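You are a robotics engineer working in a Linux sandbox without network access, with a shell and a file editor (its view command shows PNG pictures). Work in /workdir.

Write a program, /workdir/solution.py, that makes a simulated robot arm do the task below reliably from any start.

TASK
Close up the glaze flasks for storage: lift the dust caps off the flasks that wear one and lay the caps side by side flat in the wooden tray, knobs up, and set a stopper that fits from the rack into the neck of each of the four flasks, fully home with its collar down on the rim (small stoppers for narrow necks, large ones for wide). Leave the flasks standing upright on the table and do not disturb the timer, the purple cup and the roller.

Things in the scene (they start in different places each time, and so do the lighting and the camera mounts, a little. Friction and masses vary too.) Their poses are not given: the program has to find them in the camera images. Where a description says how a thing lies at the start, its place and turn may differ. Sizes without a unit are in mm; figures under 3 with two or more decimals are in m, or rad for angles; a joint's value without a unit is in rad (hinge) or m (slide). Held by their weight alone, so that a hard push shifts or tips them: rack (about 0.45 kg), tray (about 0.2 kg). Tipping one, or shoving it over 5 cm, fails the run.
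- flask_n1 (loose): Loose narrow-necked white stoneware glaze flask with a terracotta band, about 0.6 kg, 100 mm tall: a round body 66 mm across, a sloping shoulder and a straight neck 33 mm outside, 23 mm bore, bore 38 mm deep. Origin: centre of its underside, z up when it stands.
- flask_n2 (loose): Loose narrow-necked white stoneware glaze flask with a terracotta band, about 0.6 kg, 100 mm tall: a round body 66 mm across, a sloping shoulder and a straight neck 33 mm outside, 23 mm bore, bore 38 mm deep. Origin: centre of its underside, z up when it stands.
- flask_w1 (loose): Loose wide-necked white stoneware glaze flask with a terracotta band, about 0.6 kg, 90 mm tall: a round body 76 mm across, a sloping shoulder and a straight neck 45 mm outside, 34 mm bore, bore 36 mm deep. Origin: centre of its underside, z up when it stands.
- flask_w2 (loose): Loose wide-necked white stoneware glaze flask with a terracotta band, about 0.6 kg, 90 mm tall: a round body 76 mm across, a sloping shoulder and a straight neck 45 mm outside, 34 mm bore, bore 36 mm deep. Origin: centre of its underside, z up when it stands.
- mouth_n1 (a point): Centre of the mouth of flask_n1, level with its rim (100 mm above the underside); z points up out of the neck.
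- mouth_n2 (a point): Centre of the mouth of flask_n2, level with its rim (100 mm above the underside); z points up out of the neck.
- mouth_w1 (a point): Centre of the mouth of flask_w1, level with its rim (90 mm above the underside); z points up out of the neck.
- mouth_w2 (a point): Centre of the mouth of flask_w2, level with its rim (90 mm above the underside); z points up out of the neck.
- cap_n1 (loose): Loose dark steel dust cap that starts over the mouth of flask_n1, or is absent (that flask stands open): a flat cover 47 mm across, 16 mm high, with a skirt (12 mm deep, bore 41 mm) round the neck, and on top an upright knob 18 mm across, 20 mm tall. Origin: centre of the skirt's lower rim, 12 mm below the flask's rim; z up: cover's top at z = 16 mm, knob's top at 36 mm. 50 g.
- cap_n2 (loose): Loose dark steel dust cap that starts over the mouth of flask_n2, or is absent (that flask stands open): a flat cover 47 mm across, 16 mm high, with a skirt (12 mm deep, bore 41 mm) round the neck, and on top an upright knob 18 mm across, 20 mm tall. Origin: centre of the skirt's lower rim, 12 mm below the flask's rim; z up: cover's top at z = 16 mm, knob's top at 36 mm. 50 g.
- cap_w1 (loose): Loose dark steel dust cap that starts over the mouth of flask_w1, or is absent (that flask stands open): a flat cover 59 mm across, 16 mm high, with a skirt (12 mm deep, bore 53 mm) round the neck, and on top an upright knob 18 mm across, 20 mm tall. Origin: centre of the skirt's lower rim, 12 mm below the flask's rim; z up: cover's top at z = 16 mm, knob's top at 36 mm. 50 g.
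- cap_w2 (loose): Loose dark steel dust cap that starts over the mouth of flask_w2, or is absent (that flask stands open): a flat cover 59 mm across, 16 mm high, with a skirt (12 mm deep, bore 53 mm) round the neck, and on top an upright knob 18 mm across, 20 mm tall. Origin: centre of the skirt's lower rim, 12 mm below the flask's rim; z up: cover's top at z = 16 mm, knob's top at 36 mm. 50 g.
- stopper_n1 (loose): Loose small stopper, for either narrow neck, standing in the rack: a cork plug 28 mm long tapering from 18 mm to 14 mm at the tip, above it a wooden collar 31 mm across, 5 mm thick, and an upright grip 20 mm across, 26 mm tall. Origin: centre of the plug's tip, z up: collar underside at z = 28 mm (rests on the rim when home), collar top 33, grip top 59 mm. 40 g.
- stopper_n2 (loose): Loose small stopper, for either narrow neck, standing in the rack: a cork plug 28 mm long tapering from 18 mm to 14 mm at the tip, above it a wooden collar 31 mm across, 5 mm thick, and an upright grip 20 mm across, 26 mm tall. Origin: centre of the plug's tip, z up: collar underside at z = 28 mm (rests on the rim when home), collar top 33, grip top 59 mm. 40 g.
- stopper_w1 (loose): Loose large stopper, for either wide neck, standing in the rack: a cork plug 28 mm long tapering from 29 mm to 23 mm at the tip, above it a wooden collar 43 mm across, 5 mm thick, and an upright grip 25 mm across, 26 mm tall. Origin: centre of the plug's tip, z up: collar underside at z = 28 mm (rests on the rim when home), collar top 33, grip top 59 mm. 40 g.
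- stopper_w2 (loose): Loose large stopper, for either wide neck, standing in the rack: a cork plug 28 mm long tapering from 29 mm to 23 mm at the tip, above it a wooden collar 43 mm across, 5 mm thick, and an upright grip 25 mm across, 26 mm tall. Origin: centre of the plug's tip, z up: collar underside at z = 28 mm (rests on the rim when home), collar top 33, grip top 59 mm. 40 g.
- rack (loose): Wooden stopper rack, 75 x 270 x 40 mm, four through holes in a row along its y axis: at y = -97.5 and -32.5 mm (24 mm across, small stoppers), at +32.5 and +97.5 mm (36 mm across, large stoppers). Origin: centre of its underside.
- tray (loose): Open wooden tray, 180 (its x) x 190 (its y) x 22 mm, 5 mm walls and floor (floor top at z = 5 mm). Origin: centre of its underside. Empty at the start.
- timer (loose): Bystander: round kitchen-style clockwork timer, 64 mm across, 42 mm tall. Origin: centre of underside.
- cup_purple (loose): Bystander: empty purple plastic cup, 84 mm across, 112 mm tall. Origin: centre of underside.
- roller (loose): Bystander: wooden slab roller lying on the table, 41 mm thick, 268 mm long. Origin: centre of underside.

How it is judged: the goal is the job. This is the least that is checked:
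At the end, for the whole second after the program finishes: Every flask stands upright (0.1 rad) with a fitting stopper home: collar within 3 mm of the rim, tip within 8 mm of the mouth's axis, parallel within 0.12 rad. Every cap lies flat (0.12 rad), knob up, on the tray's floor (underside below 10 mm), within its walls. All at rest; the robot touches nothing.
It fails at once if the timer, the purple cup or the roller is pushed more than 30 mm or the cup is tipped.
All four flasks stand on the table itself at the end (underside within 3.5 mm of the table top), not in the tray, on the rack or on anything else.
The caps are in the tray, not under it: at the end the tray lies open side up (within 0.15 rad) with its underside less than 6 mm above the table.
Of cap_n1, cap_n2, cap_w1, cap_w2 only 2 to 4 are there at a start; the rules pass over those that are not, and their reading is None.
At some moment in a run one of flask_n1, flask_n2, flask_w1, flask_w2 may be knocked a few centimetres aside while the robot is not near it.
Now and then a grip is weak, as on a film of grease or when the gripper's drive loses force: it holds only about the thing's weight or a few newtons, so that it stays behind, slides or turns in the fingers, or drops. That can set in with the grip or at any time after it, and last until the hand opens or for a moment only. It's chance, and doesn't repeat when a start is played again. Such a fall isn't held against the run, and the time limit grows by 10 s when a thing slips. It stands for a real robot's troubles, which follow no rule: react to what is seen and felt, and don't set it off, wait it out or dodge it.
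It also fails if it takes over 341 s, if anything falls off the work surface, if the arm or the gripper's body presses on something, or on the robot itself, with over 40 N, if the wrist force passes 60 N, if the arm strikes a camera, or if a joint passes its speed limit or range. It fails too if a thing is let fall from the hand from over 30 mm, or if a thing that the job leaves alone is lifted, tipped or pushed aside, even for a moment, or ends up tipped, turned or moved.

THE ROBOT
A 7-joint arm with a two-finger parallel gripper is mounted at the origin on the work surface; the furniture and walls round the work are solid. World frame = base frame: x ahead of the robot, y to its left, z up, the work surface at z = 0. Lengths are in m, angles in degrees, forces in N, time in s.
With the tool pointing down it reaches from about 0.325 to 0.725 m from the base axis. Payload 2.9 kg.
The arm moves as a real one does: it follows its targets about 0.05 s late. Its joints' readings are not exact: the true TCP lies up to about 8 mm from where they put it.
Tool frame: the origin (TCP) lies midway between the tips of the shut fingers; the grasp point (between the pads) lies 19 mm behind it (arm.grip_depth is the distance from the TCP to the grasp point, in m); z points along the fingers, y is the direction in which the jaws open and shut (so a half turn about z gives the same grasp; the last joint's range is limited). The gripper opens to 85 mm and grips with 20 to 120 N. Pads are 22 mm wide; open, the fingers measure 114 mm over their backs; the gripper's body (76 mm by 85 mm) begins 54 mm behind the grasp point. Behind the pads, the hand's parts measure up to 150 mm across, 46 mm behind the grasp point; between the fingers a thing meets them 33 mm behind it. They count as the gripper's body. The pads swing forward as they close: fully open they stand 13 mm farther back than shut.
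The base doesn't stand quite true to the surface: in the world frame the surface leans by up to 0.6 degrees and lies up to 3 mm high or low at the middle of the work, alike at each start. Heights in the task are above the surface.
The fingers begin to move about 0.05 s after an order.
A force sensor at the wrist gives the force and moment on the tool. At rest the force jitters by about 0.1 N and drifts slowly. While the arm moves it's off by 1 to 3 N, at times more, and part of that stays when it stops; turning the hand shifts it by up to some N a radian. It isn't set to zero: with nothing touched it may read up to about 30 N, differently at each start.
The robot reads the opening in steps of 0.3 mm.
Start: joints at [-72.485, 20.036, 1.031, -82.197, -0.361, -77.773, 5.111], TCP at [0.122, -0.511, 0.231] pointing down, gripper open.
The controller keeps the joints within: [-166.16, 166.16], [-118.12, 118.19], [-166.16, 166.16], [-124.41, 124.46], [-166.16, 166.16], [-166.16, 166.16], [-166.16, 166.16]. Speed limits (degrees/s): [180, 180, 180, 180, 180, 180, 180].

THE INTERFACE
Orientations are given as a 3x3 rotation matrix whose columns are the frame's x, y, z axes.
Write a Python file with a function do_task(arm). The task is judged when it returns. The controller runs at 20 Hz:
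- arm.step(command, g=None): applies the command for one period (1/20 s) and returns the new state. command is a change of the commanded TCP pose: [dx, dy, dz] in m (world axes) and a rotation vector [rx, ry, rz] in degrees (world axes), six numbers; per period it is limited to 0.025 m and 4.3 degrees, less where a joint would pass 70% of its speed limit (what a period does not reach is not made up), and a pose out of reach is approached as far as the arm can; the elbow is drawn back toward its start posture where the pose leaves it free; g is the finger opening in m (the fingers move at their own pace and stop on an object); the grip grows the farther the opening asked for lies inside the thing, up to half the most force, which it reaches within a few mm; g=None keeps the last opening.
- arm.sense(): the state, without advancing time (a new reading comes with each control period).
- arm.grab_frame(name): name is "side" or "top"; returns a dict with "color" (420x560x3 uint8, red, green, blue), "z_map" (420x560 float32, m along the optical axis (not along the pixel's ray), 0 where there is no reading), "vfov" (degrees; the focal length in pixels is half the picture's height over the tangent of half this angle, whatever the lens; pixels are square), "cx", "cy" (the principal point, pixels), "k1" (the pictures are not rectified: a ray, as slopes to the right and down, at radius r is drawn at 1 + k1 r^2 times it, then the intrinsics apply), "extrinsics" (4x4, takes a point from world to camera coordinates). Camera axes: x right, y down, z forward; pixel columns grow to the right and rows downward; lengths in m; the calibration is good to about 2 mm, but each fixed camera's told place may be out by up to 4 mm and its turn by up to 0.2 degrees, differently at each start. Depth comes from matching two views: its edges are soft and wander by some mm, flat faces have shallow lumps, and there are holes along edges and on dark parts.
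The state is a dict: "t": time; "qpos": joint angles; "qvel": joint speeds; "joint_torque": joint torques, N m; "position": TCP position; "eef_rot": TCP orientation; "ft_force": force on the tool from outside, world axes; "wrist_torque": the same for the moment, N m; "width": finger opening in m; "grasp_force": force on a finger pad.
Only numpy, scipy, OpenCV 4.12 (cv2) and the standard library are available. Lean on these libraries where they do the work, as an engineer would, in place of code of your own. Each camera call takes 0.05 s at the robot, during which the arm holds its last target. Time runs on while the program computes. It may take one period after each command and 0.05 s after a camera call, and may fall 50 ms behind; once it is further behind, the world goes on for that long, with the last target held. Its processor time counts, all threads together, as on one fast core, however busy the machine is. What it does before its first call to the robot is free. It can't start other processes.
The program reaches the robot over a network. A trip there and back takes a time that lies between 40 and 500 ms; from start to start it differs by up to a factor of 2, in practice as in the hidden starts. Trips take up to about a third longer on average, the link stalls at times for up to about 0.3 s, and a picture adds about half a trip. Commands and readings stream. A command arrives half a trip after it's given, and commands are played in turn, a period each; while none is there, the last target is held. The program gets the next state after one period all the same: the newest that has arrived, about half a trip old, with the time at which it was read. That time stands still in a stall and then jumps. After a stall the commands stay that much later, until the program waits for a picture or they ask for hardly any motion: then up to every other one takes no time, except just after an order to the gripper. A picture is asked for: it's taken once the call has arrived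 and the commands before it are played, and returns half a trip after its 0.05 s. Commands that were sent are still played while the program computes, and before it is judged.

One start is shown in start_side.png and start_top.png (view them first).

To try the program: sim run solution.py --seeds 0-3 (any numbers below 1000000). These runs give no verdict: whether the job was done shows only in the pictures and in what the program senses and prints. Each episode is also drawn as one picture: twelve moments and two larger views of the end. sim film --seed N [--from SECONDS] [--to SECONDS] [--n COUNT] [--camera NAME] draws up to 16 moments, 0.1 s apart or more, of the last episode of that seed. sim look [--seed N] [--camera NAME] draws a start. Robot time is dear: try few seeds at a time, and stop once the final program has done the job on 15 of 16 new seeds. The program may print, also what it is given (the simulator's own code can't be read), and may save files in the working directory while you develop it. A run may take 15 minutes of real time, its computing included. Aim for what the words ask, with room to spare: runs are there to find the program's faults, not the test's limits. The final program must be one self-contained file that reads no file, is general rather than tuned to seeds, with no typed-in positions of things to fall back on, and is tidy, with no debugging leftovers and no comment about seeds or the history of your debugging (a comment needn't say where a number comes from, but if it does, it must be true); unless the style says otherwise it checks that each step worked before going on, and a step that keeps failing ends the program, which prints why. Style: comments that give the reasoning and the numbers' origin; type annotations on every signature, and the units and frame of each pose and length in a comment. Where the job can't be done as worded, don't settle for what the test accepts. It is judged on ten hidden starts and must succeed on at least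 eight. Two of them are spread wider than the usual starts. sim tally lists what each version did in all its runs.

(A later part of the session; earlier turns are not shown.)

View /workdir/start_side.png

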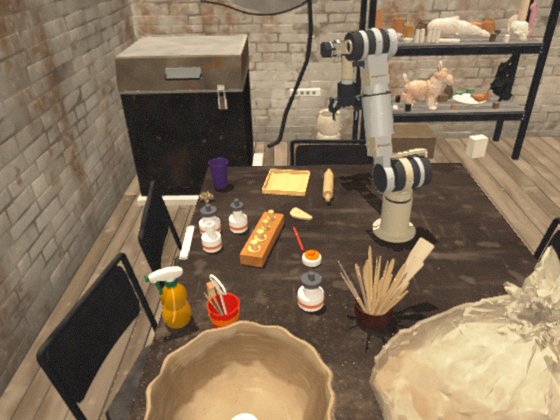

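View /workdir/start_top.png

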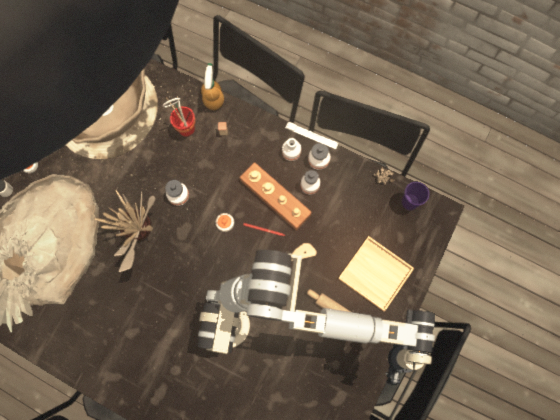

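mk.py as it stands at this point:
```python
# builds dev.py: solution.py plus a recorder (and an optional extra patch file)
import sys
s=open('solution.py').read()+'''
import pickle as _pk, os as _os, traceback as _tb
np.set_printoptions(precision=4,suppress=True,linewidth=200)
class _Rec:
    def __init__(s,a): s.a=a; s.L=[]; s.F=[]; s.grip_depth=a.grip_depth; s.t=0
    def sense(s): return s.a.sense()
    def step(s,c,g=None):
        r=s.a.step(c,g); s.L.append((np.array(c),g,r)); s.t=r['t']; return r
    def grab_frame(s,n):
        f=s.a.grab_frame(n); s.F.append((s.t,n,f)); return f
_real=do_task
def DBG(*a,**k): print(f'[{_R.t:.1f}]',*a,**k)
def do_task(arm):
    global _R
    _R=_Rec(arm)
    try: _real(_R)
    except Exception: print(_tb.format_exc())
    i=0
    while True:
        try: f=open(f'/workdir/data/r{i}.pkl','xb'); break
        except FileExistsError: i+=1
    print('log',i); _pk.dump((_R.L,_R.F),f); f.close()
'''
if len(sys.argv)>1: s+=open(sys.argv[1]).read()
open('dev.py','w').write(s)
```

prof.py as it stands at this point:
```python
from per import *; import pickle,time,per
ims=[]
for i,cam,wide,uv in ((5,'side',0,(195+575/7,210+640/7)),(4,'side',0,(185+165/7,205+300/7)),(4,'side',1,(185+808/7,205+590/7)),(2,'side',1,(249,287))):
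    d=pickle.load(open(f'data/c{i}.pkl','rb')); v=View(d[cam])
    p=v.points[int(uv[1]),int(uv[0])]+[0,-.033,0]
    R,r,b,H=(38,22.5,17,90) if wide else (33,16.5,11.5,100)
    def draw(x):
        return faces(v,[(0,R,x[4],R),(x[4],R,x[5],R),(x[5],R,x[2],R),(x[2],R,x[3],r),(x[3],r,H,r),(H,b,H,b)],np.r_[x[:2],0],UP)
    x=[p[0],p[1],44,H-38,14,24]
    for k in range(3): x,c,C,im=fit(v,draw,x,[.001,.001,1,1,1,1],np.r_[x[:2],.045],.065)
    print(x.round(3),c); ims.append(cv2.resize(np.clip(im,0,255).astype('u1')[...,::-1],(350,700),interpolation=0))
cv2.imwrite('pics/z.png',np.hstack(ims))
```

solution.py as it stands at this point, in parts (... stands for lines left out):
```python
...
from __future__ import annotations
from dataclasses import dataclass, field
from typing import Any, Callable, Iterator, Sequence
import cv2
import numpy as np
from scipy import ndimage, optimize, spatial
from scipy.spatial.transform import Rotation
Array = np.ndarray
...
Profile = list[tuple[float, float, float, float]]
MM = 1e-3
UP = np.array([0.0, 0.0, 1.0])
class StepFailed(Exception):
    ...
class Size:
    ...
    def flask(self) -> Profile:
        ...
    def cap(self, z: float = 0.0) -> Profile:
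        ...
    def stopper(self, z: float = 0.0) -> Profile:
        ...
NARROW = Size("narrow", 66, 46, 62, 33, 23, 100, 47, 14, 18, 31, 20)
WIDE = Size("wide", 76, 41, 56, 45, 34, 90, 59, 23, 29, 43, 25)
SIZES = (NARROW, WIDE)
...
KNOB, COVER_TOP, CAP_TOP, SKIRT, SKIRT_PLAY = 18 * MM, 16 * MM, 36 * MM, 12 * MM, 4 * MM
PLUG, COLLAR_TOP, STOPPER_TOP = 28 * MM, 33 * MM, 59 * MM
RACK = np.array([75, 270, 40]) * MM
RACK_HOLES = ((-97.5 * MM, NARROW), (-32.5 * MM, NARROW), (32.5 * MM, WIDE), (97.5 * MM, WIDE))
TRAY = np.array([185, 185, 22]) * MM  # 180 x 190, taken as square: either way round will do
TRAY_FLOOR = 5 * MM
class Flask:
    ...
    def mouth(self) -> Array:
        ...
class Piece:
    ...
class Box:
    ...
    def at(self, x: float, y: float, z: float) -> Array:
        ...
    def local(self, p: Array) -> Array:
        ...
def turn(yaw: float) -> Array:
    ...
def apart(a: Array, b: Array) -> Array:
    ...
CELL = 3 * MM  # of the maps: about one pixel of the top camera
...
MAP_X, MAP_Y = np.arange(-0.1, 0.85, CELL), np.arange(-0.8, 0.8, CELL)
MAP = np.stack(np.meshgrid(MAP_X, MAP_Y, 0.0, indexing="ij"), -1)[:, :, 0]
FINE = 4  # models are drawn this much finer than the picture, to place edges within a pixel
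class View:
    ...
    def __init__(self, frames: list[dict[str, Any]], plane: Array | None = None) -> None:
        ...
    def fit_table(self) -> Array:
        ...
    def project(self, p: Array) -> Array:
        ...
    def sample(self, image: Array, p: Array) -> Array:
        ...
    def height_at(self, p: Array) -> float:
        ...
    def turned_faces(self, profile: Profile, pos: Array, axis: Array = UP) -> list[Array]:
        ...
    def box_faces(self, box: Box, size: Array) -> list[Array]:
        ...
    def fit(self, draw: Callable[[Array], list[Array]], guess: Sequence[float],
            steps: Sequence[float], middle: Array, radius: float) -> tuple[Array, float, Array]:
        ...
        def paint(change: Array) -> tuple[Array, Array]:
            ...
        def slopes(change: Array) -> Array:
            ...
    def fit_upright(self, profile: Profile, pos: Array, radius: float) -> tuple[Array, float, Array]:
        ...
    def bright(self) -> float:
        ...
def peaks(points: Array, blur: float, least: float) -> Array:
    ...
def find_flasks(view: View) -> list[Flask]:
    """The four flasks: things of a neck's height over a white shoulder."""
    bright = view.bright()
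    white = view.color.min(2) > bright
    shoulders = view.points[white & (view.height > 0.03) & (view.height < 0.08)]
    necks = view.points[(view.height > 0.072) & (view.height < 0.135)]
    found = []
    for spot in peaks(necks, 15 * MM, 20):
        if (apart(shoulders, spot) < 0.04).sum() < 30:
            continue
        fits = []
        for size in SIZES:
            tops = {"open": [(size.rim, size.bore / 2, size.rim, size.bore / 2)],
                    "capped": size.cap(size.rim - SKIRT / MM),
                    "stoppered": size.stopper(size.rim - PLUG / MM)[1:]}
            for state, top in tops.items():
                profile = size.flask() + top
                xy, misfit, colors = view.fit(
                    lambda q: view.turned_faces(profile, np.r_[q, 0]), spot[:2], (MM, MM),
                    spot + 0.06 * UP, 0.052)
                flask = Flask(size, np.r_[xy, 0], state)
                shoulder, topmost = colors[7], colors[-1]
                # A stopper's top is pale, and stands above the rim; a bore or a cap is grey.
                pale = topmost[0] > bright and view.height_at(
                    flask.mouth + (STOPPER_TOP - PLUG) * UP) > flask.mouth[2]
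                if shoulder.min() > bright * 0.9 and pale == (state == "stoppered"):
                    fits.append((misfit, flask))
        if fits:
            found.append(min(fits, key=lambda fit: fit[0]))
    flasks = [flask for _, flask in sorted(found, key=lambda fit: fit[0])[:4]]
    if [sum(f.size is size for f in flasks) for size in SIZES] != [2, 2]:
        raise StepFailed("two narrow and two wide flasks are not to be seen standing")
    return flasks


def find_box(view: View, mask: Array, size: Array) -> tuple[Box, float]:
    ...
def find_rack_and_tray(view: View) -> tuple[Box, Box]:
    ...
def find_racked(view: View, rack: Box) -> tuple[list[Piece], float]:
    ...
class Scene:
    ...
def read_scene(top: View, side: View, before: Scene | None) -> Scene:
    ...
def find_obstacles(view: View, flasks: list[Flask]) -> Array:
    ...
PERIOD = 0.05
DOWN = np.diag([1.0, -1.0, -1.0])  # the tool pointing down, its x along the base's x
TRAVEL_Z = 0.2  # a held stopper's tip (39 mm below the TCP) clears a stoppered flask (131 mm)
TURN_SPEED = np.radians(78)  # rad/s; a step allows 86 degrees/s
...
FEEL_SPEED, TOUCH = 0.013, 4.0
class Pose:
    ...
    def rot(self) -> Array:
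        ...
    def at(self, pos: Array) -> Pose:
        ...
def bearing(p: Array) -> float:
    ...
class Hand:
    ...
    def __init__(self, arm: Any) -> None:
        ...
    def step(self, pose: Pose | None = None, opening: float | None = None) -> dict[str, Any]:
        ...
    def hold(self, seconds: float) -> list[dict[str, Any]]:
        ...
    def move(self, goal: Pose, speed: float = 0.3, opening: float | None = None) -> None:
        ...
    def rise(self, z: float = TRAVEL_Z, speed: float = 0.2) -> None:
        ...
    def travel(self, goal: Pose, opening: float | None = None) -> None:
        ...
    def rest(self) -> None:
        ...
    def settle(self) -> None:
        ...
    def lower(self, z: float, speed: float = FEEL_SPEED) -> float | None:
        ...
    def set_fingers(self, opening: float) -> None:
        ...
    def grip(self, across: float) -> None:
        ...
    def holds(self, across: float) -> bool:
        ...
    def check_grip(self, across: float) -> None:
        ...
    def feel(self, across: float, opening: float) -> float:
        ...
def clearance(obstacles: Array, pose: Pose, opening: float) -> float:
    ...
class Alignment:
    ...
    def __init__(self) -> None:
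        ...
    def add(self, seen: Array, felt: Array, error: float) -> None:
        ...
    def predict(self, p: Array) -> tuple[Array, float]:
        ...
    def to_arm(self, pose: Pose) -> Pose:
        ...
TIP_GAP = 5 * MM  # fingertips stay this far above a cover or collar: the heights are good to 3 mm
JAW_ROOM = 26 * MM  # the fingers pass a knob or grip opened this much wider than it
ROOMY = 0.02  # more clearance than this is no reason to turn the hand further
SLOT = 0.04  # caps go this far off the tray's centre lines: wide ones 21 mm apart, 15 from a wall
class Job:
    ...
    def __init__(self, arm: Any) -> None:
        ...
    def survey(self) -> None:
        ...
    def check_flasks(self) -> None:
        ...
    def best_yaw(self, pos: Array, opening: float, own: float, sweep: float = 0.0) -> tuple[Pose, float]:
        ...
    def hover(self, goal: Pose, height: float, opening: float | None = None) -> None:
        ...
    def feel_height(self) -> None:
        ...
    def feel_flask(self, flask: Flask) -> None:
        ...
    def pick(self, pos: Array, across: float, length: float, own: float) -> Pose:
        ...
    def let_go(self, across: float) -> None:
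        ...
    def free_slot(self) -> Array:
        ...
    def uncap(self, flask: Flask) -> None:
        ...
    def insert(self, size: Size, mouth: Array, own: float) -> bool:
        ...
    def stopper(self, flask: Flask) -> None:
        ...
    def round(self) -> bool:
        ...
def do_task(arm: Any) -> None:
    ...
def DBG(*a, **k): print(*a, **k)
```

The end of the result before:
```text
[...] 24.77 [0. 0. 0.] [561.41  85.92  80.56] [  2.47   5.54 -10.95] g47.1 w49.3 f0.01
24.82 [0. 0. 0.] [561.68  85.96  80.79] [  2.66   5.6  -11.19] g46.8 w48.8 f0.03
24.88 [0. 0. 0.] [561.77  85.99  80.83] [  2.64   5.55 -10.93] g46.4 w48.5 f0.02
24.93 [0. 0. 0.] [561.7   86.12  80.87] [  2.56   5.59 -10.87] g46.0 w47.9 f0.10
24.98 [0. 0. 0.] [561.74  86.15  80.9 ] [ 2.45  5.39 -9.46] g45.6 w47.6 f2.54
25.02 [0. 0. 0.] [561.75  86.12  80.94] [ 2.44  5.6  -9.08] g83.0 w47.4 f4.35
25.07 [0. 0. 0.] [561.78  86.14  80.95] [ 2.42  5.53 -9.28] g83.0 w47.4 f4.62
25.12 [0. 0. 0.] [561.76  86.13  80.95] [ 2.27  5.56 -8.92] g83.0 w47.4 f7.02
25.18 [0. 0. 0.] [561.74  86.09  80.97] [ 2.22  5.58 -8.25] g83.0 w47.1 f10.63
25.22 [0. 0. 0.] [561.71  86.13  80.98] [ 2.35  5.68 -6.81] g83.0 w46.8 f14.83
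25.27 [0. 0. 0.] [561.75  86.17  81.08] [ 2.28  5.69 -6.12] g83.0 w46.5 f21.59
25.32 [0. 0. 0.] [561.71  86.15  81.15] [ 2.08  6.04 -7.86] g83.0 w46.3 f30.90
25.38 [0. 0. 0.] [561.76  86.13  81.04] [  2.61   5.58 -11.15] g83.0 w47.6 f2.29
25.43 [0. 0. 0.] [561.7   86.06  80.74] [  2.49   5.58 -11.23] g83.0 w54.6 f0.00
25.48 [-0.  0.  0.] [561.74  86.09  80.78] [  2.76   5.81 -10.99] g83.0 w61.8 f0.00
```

```bash
cd /workdir; cat > ld.py <<'E'
import pickle,numpy as np
def surveys(i):
    L,F=pickle.load(open(f'data/r{i}.pkl','rb')); out=[];k=0
    while k<len(F):
        if F[k][1]=='top': out.append((F[k][0],[f[2] for f in F[k:k+3]],[F[k+3][2]])); k+=4
        else: k+=1
    return out
E
cat > t2.py <<'E'
from ld import *
src=open('solution.py').read().replace("                if shoulder.min() >","                print('     ',spot[:2],size.name,state,xy,round(misfit),shoulder.round(),topmost.round(),round(view.height_at(flask.mouth + (STOPPER_TOP - PLUG) * UP),3))\n                if shoulder.min() >")
exec(src); np.set_printoptions(precision=4,suppress=True,linewidth=200)
ims=[]
for r,k in ((0,2),(1,1),(1,3)):
    t,top,side=surveys(r)[k]; v=View(top); print(r,t,v.bright())
    try: find_flasks(v)
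    except Exception as e: print(e)
    ims.append(cv2.resize(v.color.astype('u1')[110:320,170:430,::-1],None,fx=3,fy=3,interpolation=cv2.INTER_CUBIC))
cv2.imwrite('pics/z.png',np.hstack(ims))
E
OMP_NUM_THREADS=1 python3 t2.py
```

View /workdir/pics/z.png

```text
0 90.8 173.5
      [0.359 0.322] narrow open [0.3651 0.3339] 328 [173. 166. 153.] [163. 156. 146.] 0.097
      [0.359 0.322] narrow capped [0.361  0.3264] 299 [192. 183. 162.] [168. 162. 151.] 0.11
      [0.359 0.322] narrow stoppered [0.363  0.3316] 324 [178. 171. 155.] [169. 164. 154.] 0.103
      [0.359 0.322] wide open [0.3632 0.3307] 248 [199. 189. 168.] [152. 146. 137.] 0.11
      [0.359 0.322] wide capped [0.3611 0.327 ] 191 [222. 213. 190.] [165. 159. 148.] 0.112
      [0.359 0.322] wide stoppered [0.3625 0.3296] 238 [203. 194. 172.] [170. 165. 154.] 0.111
      [0.509 0.091] narrow open [0.5127 0.0949] 216 [257. 256. 247.] [185. 175. 153.] 0.868
      [0.509 0.091] narrow capped [0.508  0.0925] 278 [254. 251. 239.] [191. 181. 158.] 0.083
      [0.509 0.091] narrow stoppered [0.5117 0.0942] 224 [256. 256. 247.] [246. 241. 223.] 0.237
      [0.509 0.091] wide open [0.5099 0.0934] 333 [236. 224. 201.] [224. 218. 199.] 0.083
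      [0.509 0.091] wide capped [0.5029 0.0893] 249 [220. 179. 135.] [160. 151. 132.] 0.076
      [0.509 0.091] wide stoppered [0.51   0.0937] 322 [237. 224. 202.] [223. 216. 196.] 0.083
      [0.641 0.187] narrow open [0.6499 0.1936] 286 [226. 218. 197.] [115. 111. 103.] 0.107
      [0.641 0.187] narrow capped [0.6492 0.1933] 220 [235. 227. 207.] [159. 152. 143.] 0.109
      [0.641 0.187] narrow stoppered [0.6493 0.1934] 267 [228. 220. 199.] [167. 161. 152.] 0.109
      [0.641 0.187] wide open [0.65   0.1932] 303 [204. 193. 171.] [146. 141. 132.] 0.116
      [0.641 0.187] wide capped [0.6428 0.1896] 318 [177. 157. 134.] [100.  98.  92.] 0.115
      [0.641 0.187] wide stoppered [0.6499 0.1927] 269 [203. 192. 169.] [152. 147. 138.] 0.116
two narrow and two wide flasks are not to be seen standing
1 57.85 172.5
      [0.374 0.217] narrow open [0.3772 0.2129] 415 [244. 240. 223.] [140. 135. 123.] 0.111
      [0.374 0.217] narrow capped [0.3759 0.2148] 322 [254. 251. 237.] [136. 132. 120.] 0.111
      [0.374 0.217] narrow stoppered [0.3773 0.2127] 404 [245. 241. 225.] [150. 147. 135.] 0.111
      [0.374 0.217] wide open [0.3813 0.2197] 265 [243. 237. 219.] [147. 142. 129.] 0.109
      [0.374 0.217] wide capped [0.3812 0.2202] 170 [254. 250. 236.] [152. 148. 135.] 0.11
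      [0.374 0.217] wide stoppered [0.3813 0.2197] 257 [244. 238. 220.] [153. 149. 136.] 0.109
      [ 0.563 -0.035] narrow open [ 0.5688 -0.0334] 229 [259. 256. 243.] [174. 160. 134.] 0.852
      [ 0.563 -0.035] narrow capped [ 0.5656 -0.0347] 312 [256. 252. 236.] [195. 183. 156.] 0.595
      [ 0.563 -0.035] narrow stoppered [ 0.5686 -0.0333] 242 [259. 256. 242.] [231. 222. 194.] 0.916
      [ 0.563 -0.035] wide open [ 0.5666 -0.0344] 415 [228. 214. 190.] [218. 210. 186.] 0.08
      [ 0.563 -0.035] wide capped [ 0.5591 -0.0356] 369 [160. 132. 108.] [153. 141. 116.] 0.076
      [ 0.563 -0.035] wide stoppered [ 0.5671 -0.0342] 406 [228. 214. 190.] [212. 202. 175.] 0.089
      [0.623 0.022] narrow open [0.6275 0.025 ] 477 [258. 256. 246.] [64. 57. 50.] 0.068
      [0.623 0.022] narrow capped [0.6283 0.0254] 370 [258. 257. 248.] [169. 154. 128.] 0.069
      [0.623 0.022] narrow stoppered [0.632  0.0269] 421 [252. 249. 238.] [242. 234. 205.] 0.068
      [0.623 0.022] wide open [0.6337 0.0273] 227 [259. 257. 245.] [148. 136. 115.] 0.066
      [0.623 0.022] wide capped [0.629  0.0253] 331 [255. 250. 234.] [136. 123. 101.] 0.068
      [0.623 0.022] wide stoppered [0.6337 0.0274] 233 [259. 257. 245.] [217. 206. 178.] 0.066
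      [0.659 0.115] narrow open [0.6625 0.1183] 318 [259. 256. 243.] [183. 169. 141.] 0.35
      [0.659 0.115] narrow capped [0.662  0.1178] 404 [260. 257. 245.] [220. 209. 181.] 0.408
      [0.659 0.115] narrow stoppered [0.6627 0.1184] 337 [259. 257. 244.] [215. 204. 177.] 0.393
      [0.659 0.115] wide open [0.6615 0.1179] 519 [231. 221. 198.] [225. 217. 194.] 0.084
      [0.659 0.115] wide capped [0.6517 0.1136] 486 [160. 133. 109.] [175. 163. 137.] 0.082
      [0.659 0.115] wide stoppered [0.6602 0.1176] 512 [226. 213. 189.] [211. 199. 171.] 0.08
1 217.4833 172.3333282470703
      [0.377 0.214] narrow open [0.3846 0.2234] 313 [251. 246. 225.] [256. 254. 197.] 0.243
      [0.377 0.214] narrow capped [0.3787 0.2171] 298 [257. 256. 249.] [257. 258. 202.] 0.118
      [0.377 0.214] narrow stoppered [0.3843 0.2233] 311 [251. 245. 224.] [245. 228. 169.] 0.314
      [0.377 0.214] wide open [0.3815 0.2213] 167 [258. 257. 247.] [249. 235. 173.] 0.116
      [0.377 0.214] wide capped [0.3793 0.2184] 232 [259. 258. 247.] [259. 257. 199.] 0.119
      [0.377 0.214] wide stoppered [0.3812 0.221 ] 152 [260. 258. 249.] [259. 252. 193.] 0.117
      [ 0.56  -0.035] narrow open [ 0.5699 -0.033 ] 234 [258. 255. 241.] [232. 201. 138.] 0.114
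      [ 0.56  -0.035] narrow capped [ 0.5681 -0.0337] 275 [260. 257. 243.] [258. 245. 176.] 0.119
      [ 0.56  -0.035] narrow stoppered [ 0.5693 -0.0332] 211 [259. 256. 242.] [264. 247. 180.] 0.115
      [ 0.56  -0.035] wide open [ 0.5671 -0.0341] 398 [228. 215. 191.] [233. 208. 156.] 0.12
      [ 0.56  -0.035] wide capped [ 0.5599 -0.0351] 375 [167. 140. 115.] [222. 178. 113.] 0.122
      [ 0.56  -0.035] wide stoppered [ 0.5682 -0.0337] 378 [230. 218. 194.] [252. 228. 160.] 0.118
      [0.623 0.028] narrow open [0.6395 0.0292] 361 [243. 234. 209.] [253. 250. 195.] 0.065
      [0.623 0.028] narrow capped [0.6302 0.0268] 325 [253. 250. 239.] [257. 257. 200.] 0.108
      [0.623 0.028] narrow stoppered [0.6373 0.0297] 376 [244. 236. 213.] [248. 235. 177.] 0.084
      [0.623 0.028] wide open [0.6351 0.0281] 216 [256. 253. 240.] [244. 229. 168.] 0.105
      [0.623 0.028] wide capped [0.6308 0.0264] 272 [258. 255. 241.] [254. 246. 186.] 0.114
      [0.623 0.028] wide stoppered [0.6349 0.0282] 191 [257. 254. 241.] [261. 254. 192.] 0.106
      [0.656 0.115] narrow open [0.6631 0.1195] 354 [258. 255. 242.] [221. 186. 126.] 0.117
      [0.656 0.115] narrow capped [0.6638 0.1195] 346 [259. 257. 245.] [257. 244. 175.] 0.122
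      [0.656 0.115] narrow stoppered [0.6631 0.1194] 314 [258. 255. 243.] [268. 254. 185.] 0.116
      [0.656 0.115] wide open [0.6645 0.1203] 486 [240. 232. 212.] [245. 225. 170.] 0.119
      [0.656 0.115] wide capped [0.6546 0.1158] 521 [181. 157. 131.] [224. 183. 116.] 0.118
      [0.656 0.115] wide stoppered [0.6622 0.1194] 473 [234. 224. 202.] [251. 225. 155.] 0.12
```

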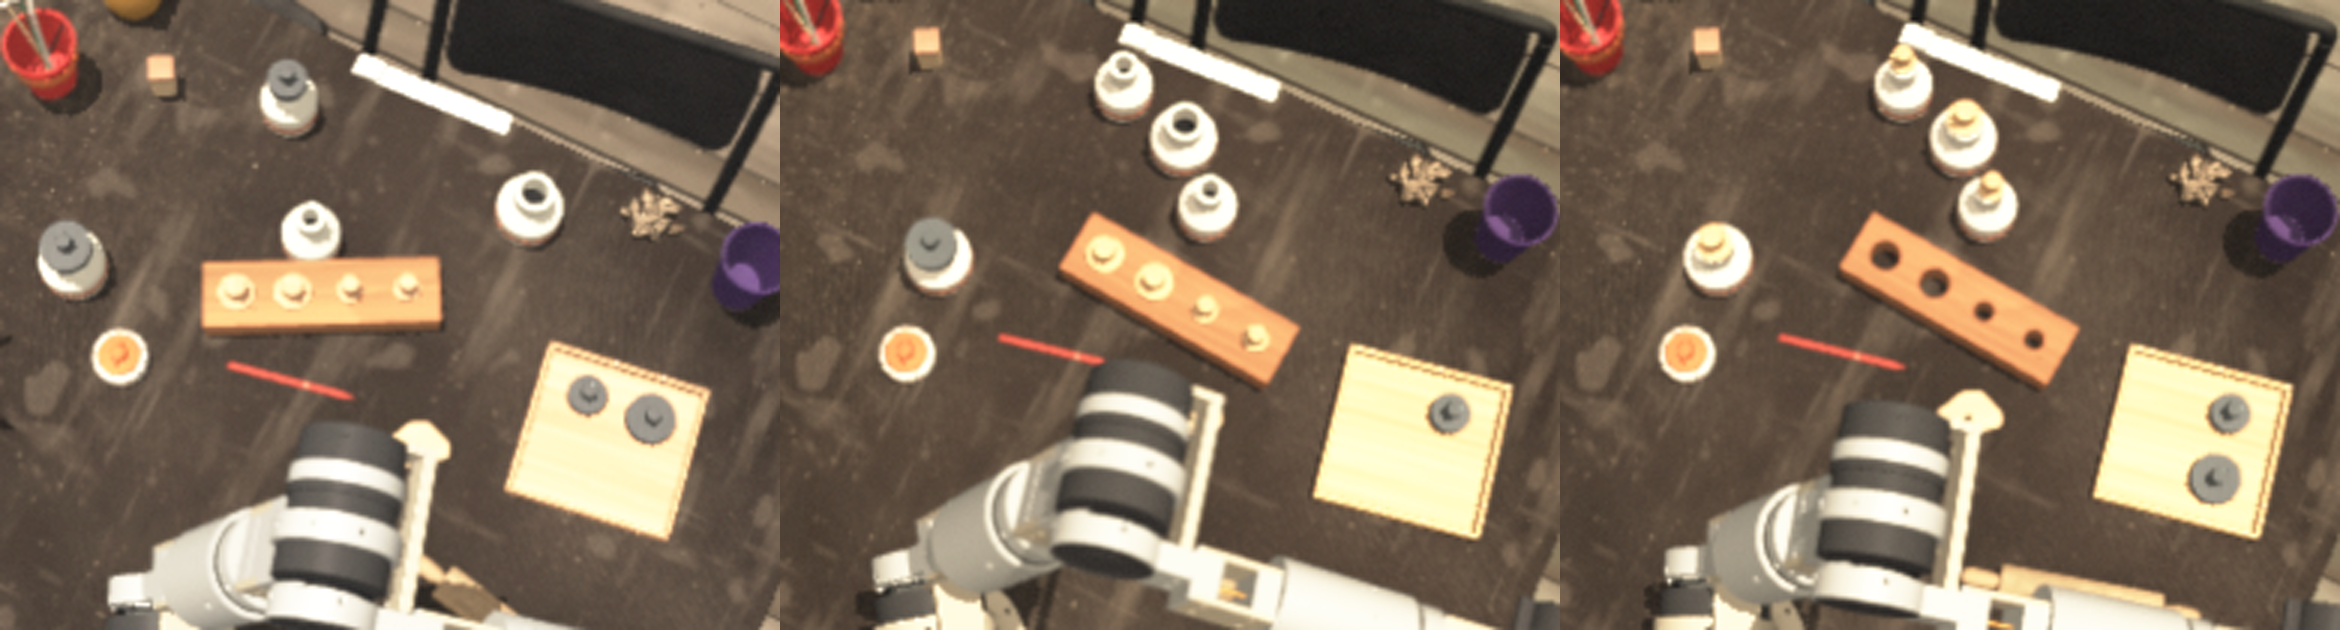

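```bash
cd /workdir; cat > kin.py <<'E'
import pickle,numpy as np
from scipy.optimize import least_squares
from scipy.spatial.transform import Rotation as Ro
np.set_printoptions(precision=4,suppress=True,linewidth=200)
S=[l[4] for l in pickle.load(open('data/ex.pkl','rb'))[0]][::3]+[l[2] for l in pickle.load(open('data/r1.pkl','rb'))[0]][::20]
q=np.radians([s['qpos'] for s in S]);P=np.array([s['position'] for s in S]);RR=np.array([s['eef_rot'] for s in S])
def fk(x):
    R=Ro.identity(len(q));p=np.zeros((len(q),3))
    offs=[(0,0,x[0]),(x[4],0,0),(0,0,x[1]),(x[5],0,0),(x[6],0,x[2]),(0,0,0),(x[7],0,x[3])]
    for i,(ax,sg) in enumerate(zip('zyzyzyz',(1,1,1,-1,1,-1,1))):
        p+=R.apply(offs[i]);R=R*Ro.from_euler(ax,sg*q[:,i:i+1])
    return p,R
r=least_squares(lambda x:(fk(x)[0]-P).ravel(),[.3,.4,.4,.3,0,0,0,0]);print(r.x,abs(r.fun).max())
print((fk(r.x)[1].inv()*Ro.from_matrix(RR)).as_rotvec(degrees=True)[::80])
print(np.degrees(q).min(0),np.degrees(q).max(0))
E
python3 kin.py; sim tally
```

```text
[0.2095 0.4307 0.3567 0.2979 0.0659 0.0016 0.0142 0.0348] 0.0807999765646139
[[ -0.       0.     179.9986]
 [  0.      -0.     179.9986]
 [ -0.      -0.     179.9986]
 [ -0.       0.     179.9986]
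 [  0.      -0.     179.9986]
 [  0.      -0.     179.9986]]
[ -72.7223   -2.2691  -26.0036 -115.6885  -40.5472 -134.475   -98.9959] [ 48.3257  50.842   23.8517 -30.8922  42.2946 -32.2486  78.8775]
version 1, cap.py: 6 runs, on seeds 0-5; peak wrist force 0 N, highest fall 0 mm, largest shift of a thing to be left alone 0 mm
version 2, ex.py: 1 runs, on seeds 0; peak wrist force 30 N, highest fall 0 mm, largest shift of a thing to be left alone 0 mm
version 3, dev.py: 2 runs, on seeds 0-1; peak wrist force 25 N, highest fall 0 mm, largest shift of a thing to be left alone 2 mm
The program as it stands hasn't run.
```

```bash
cd /workdir; python3 - <<'E'
s=open('kin.py').read()
s=s.replace("offs=[(0,0,x[0]),(x[4],0,0),(0,0,x[1]),(x[5],0,0),(x[6],0,x[2]),(0,0,0),(x[7],0,x[3])]","offs=[(0,0,x[0]),(x[4],x[8],0),(x[9],0,x[1]),(x[5],x[10],0),(x[6],0,x[2]),(x[11],x[12],0),(x[7],0,x[3])]").replace("[.3,.4,.4,.3,0,0,0,0]","[.3,.4,.4,.3]+[0]*9")
s=s.replace("(1,1,1,-1,1,-1,1)","SG").replace("r=least","import itertools\nfor SG in [(1,1,1,-1,1,-1,1)]:\n r=least")
s=s.replace("    return p,R","    return p,R\nprint(np.degrees(q[:3]),P[:3])")
exec(s)
e=r.fun.reshape(-1,3); print(np.percentile(abs(e),[50,90,99],axis=0))
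E
```

```text
[[-72.7223  20.0426   1.2756 -82.5814  -0.0613 -77.6765   5.2009]
 [-72.7208  20.0392   1.2734 -82.5829  -0.0629 -77.6723   5.1968]
 [-72.7198  20.0349   1.2714 -82.5808  -0.0582 -77.6715   5.1962]] [[ 0.123  -0.5083  0.2283]
 [ 0.123  -0.5083  0.2283]
 [ 0.123  -0.5083  0.2284]]
[ 0.2278  0.4239  0.3853  0.3128  0.      0.     -0.      0.      0.0656 -0.     -0.057  -0.     -0.0526] 4.440892098500626e-16
[[ -0.       0.     179.9986]
 [  0.      -0.     179.9986]
 [ -0.      -0.     179.9986]
 [ -0.       0.     179.9986]
 [  0.      -0.     179.9986]
 [  0.      -0.     179.9986]]
[ -72.7223   -2.2691  -26.0036 -115.6885  -40.5472 -134.475   -98.9959] [ 48.3257  50.842   23.8517 -30.8922  42.2946 -32.2486  78.8775]
[[0. 0. 0.]
 [0. 0. 0.]
 [0. 0. 0.]]
```

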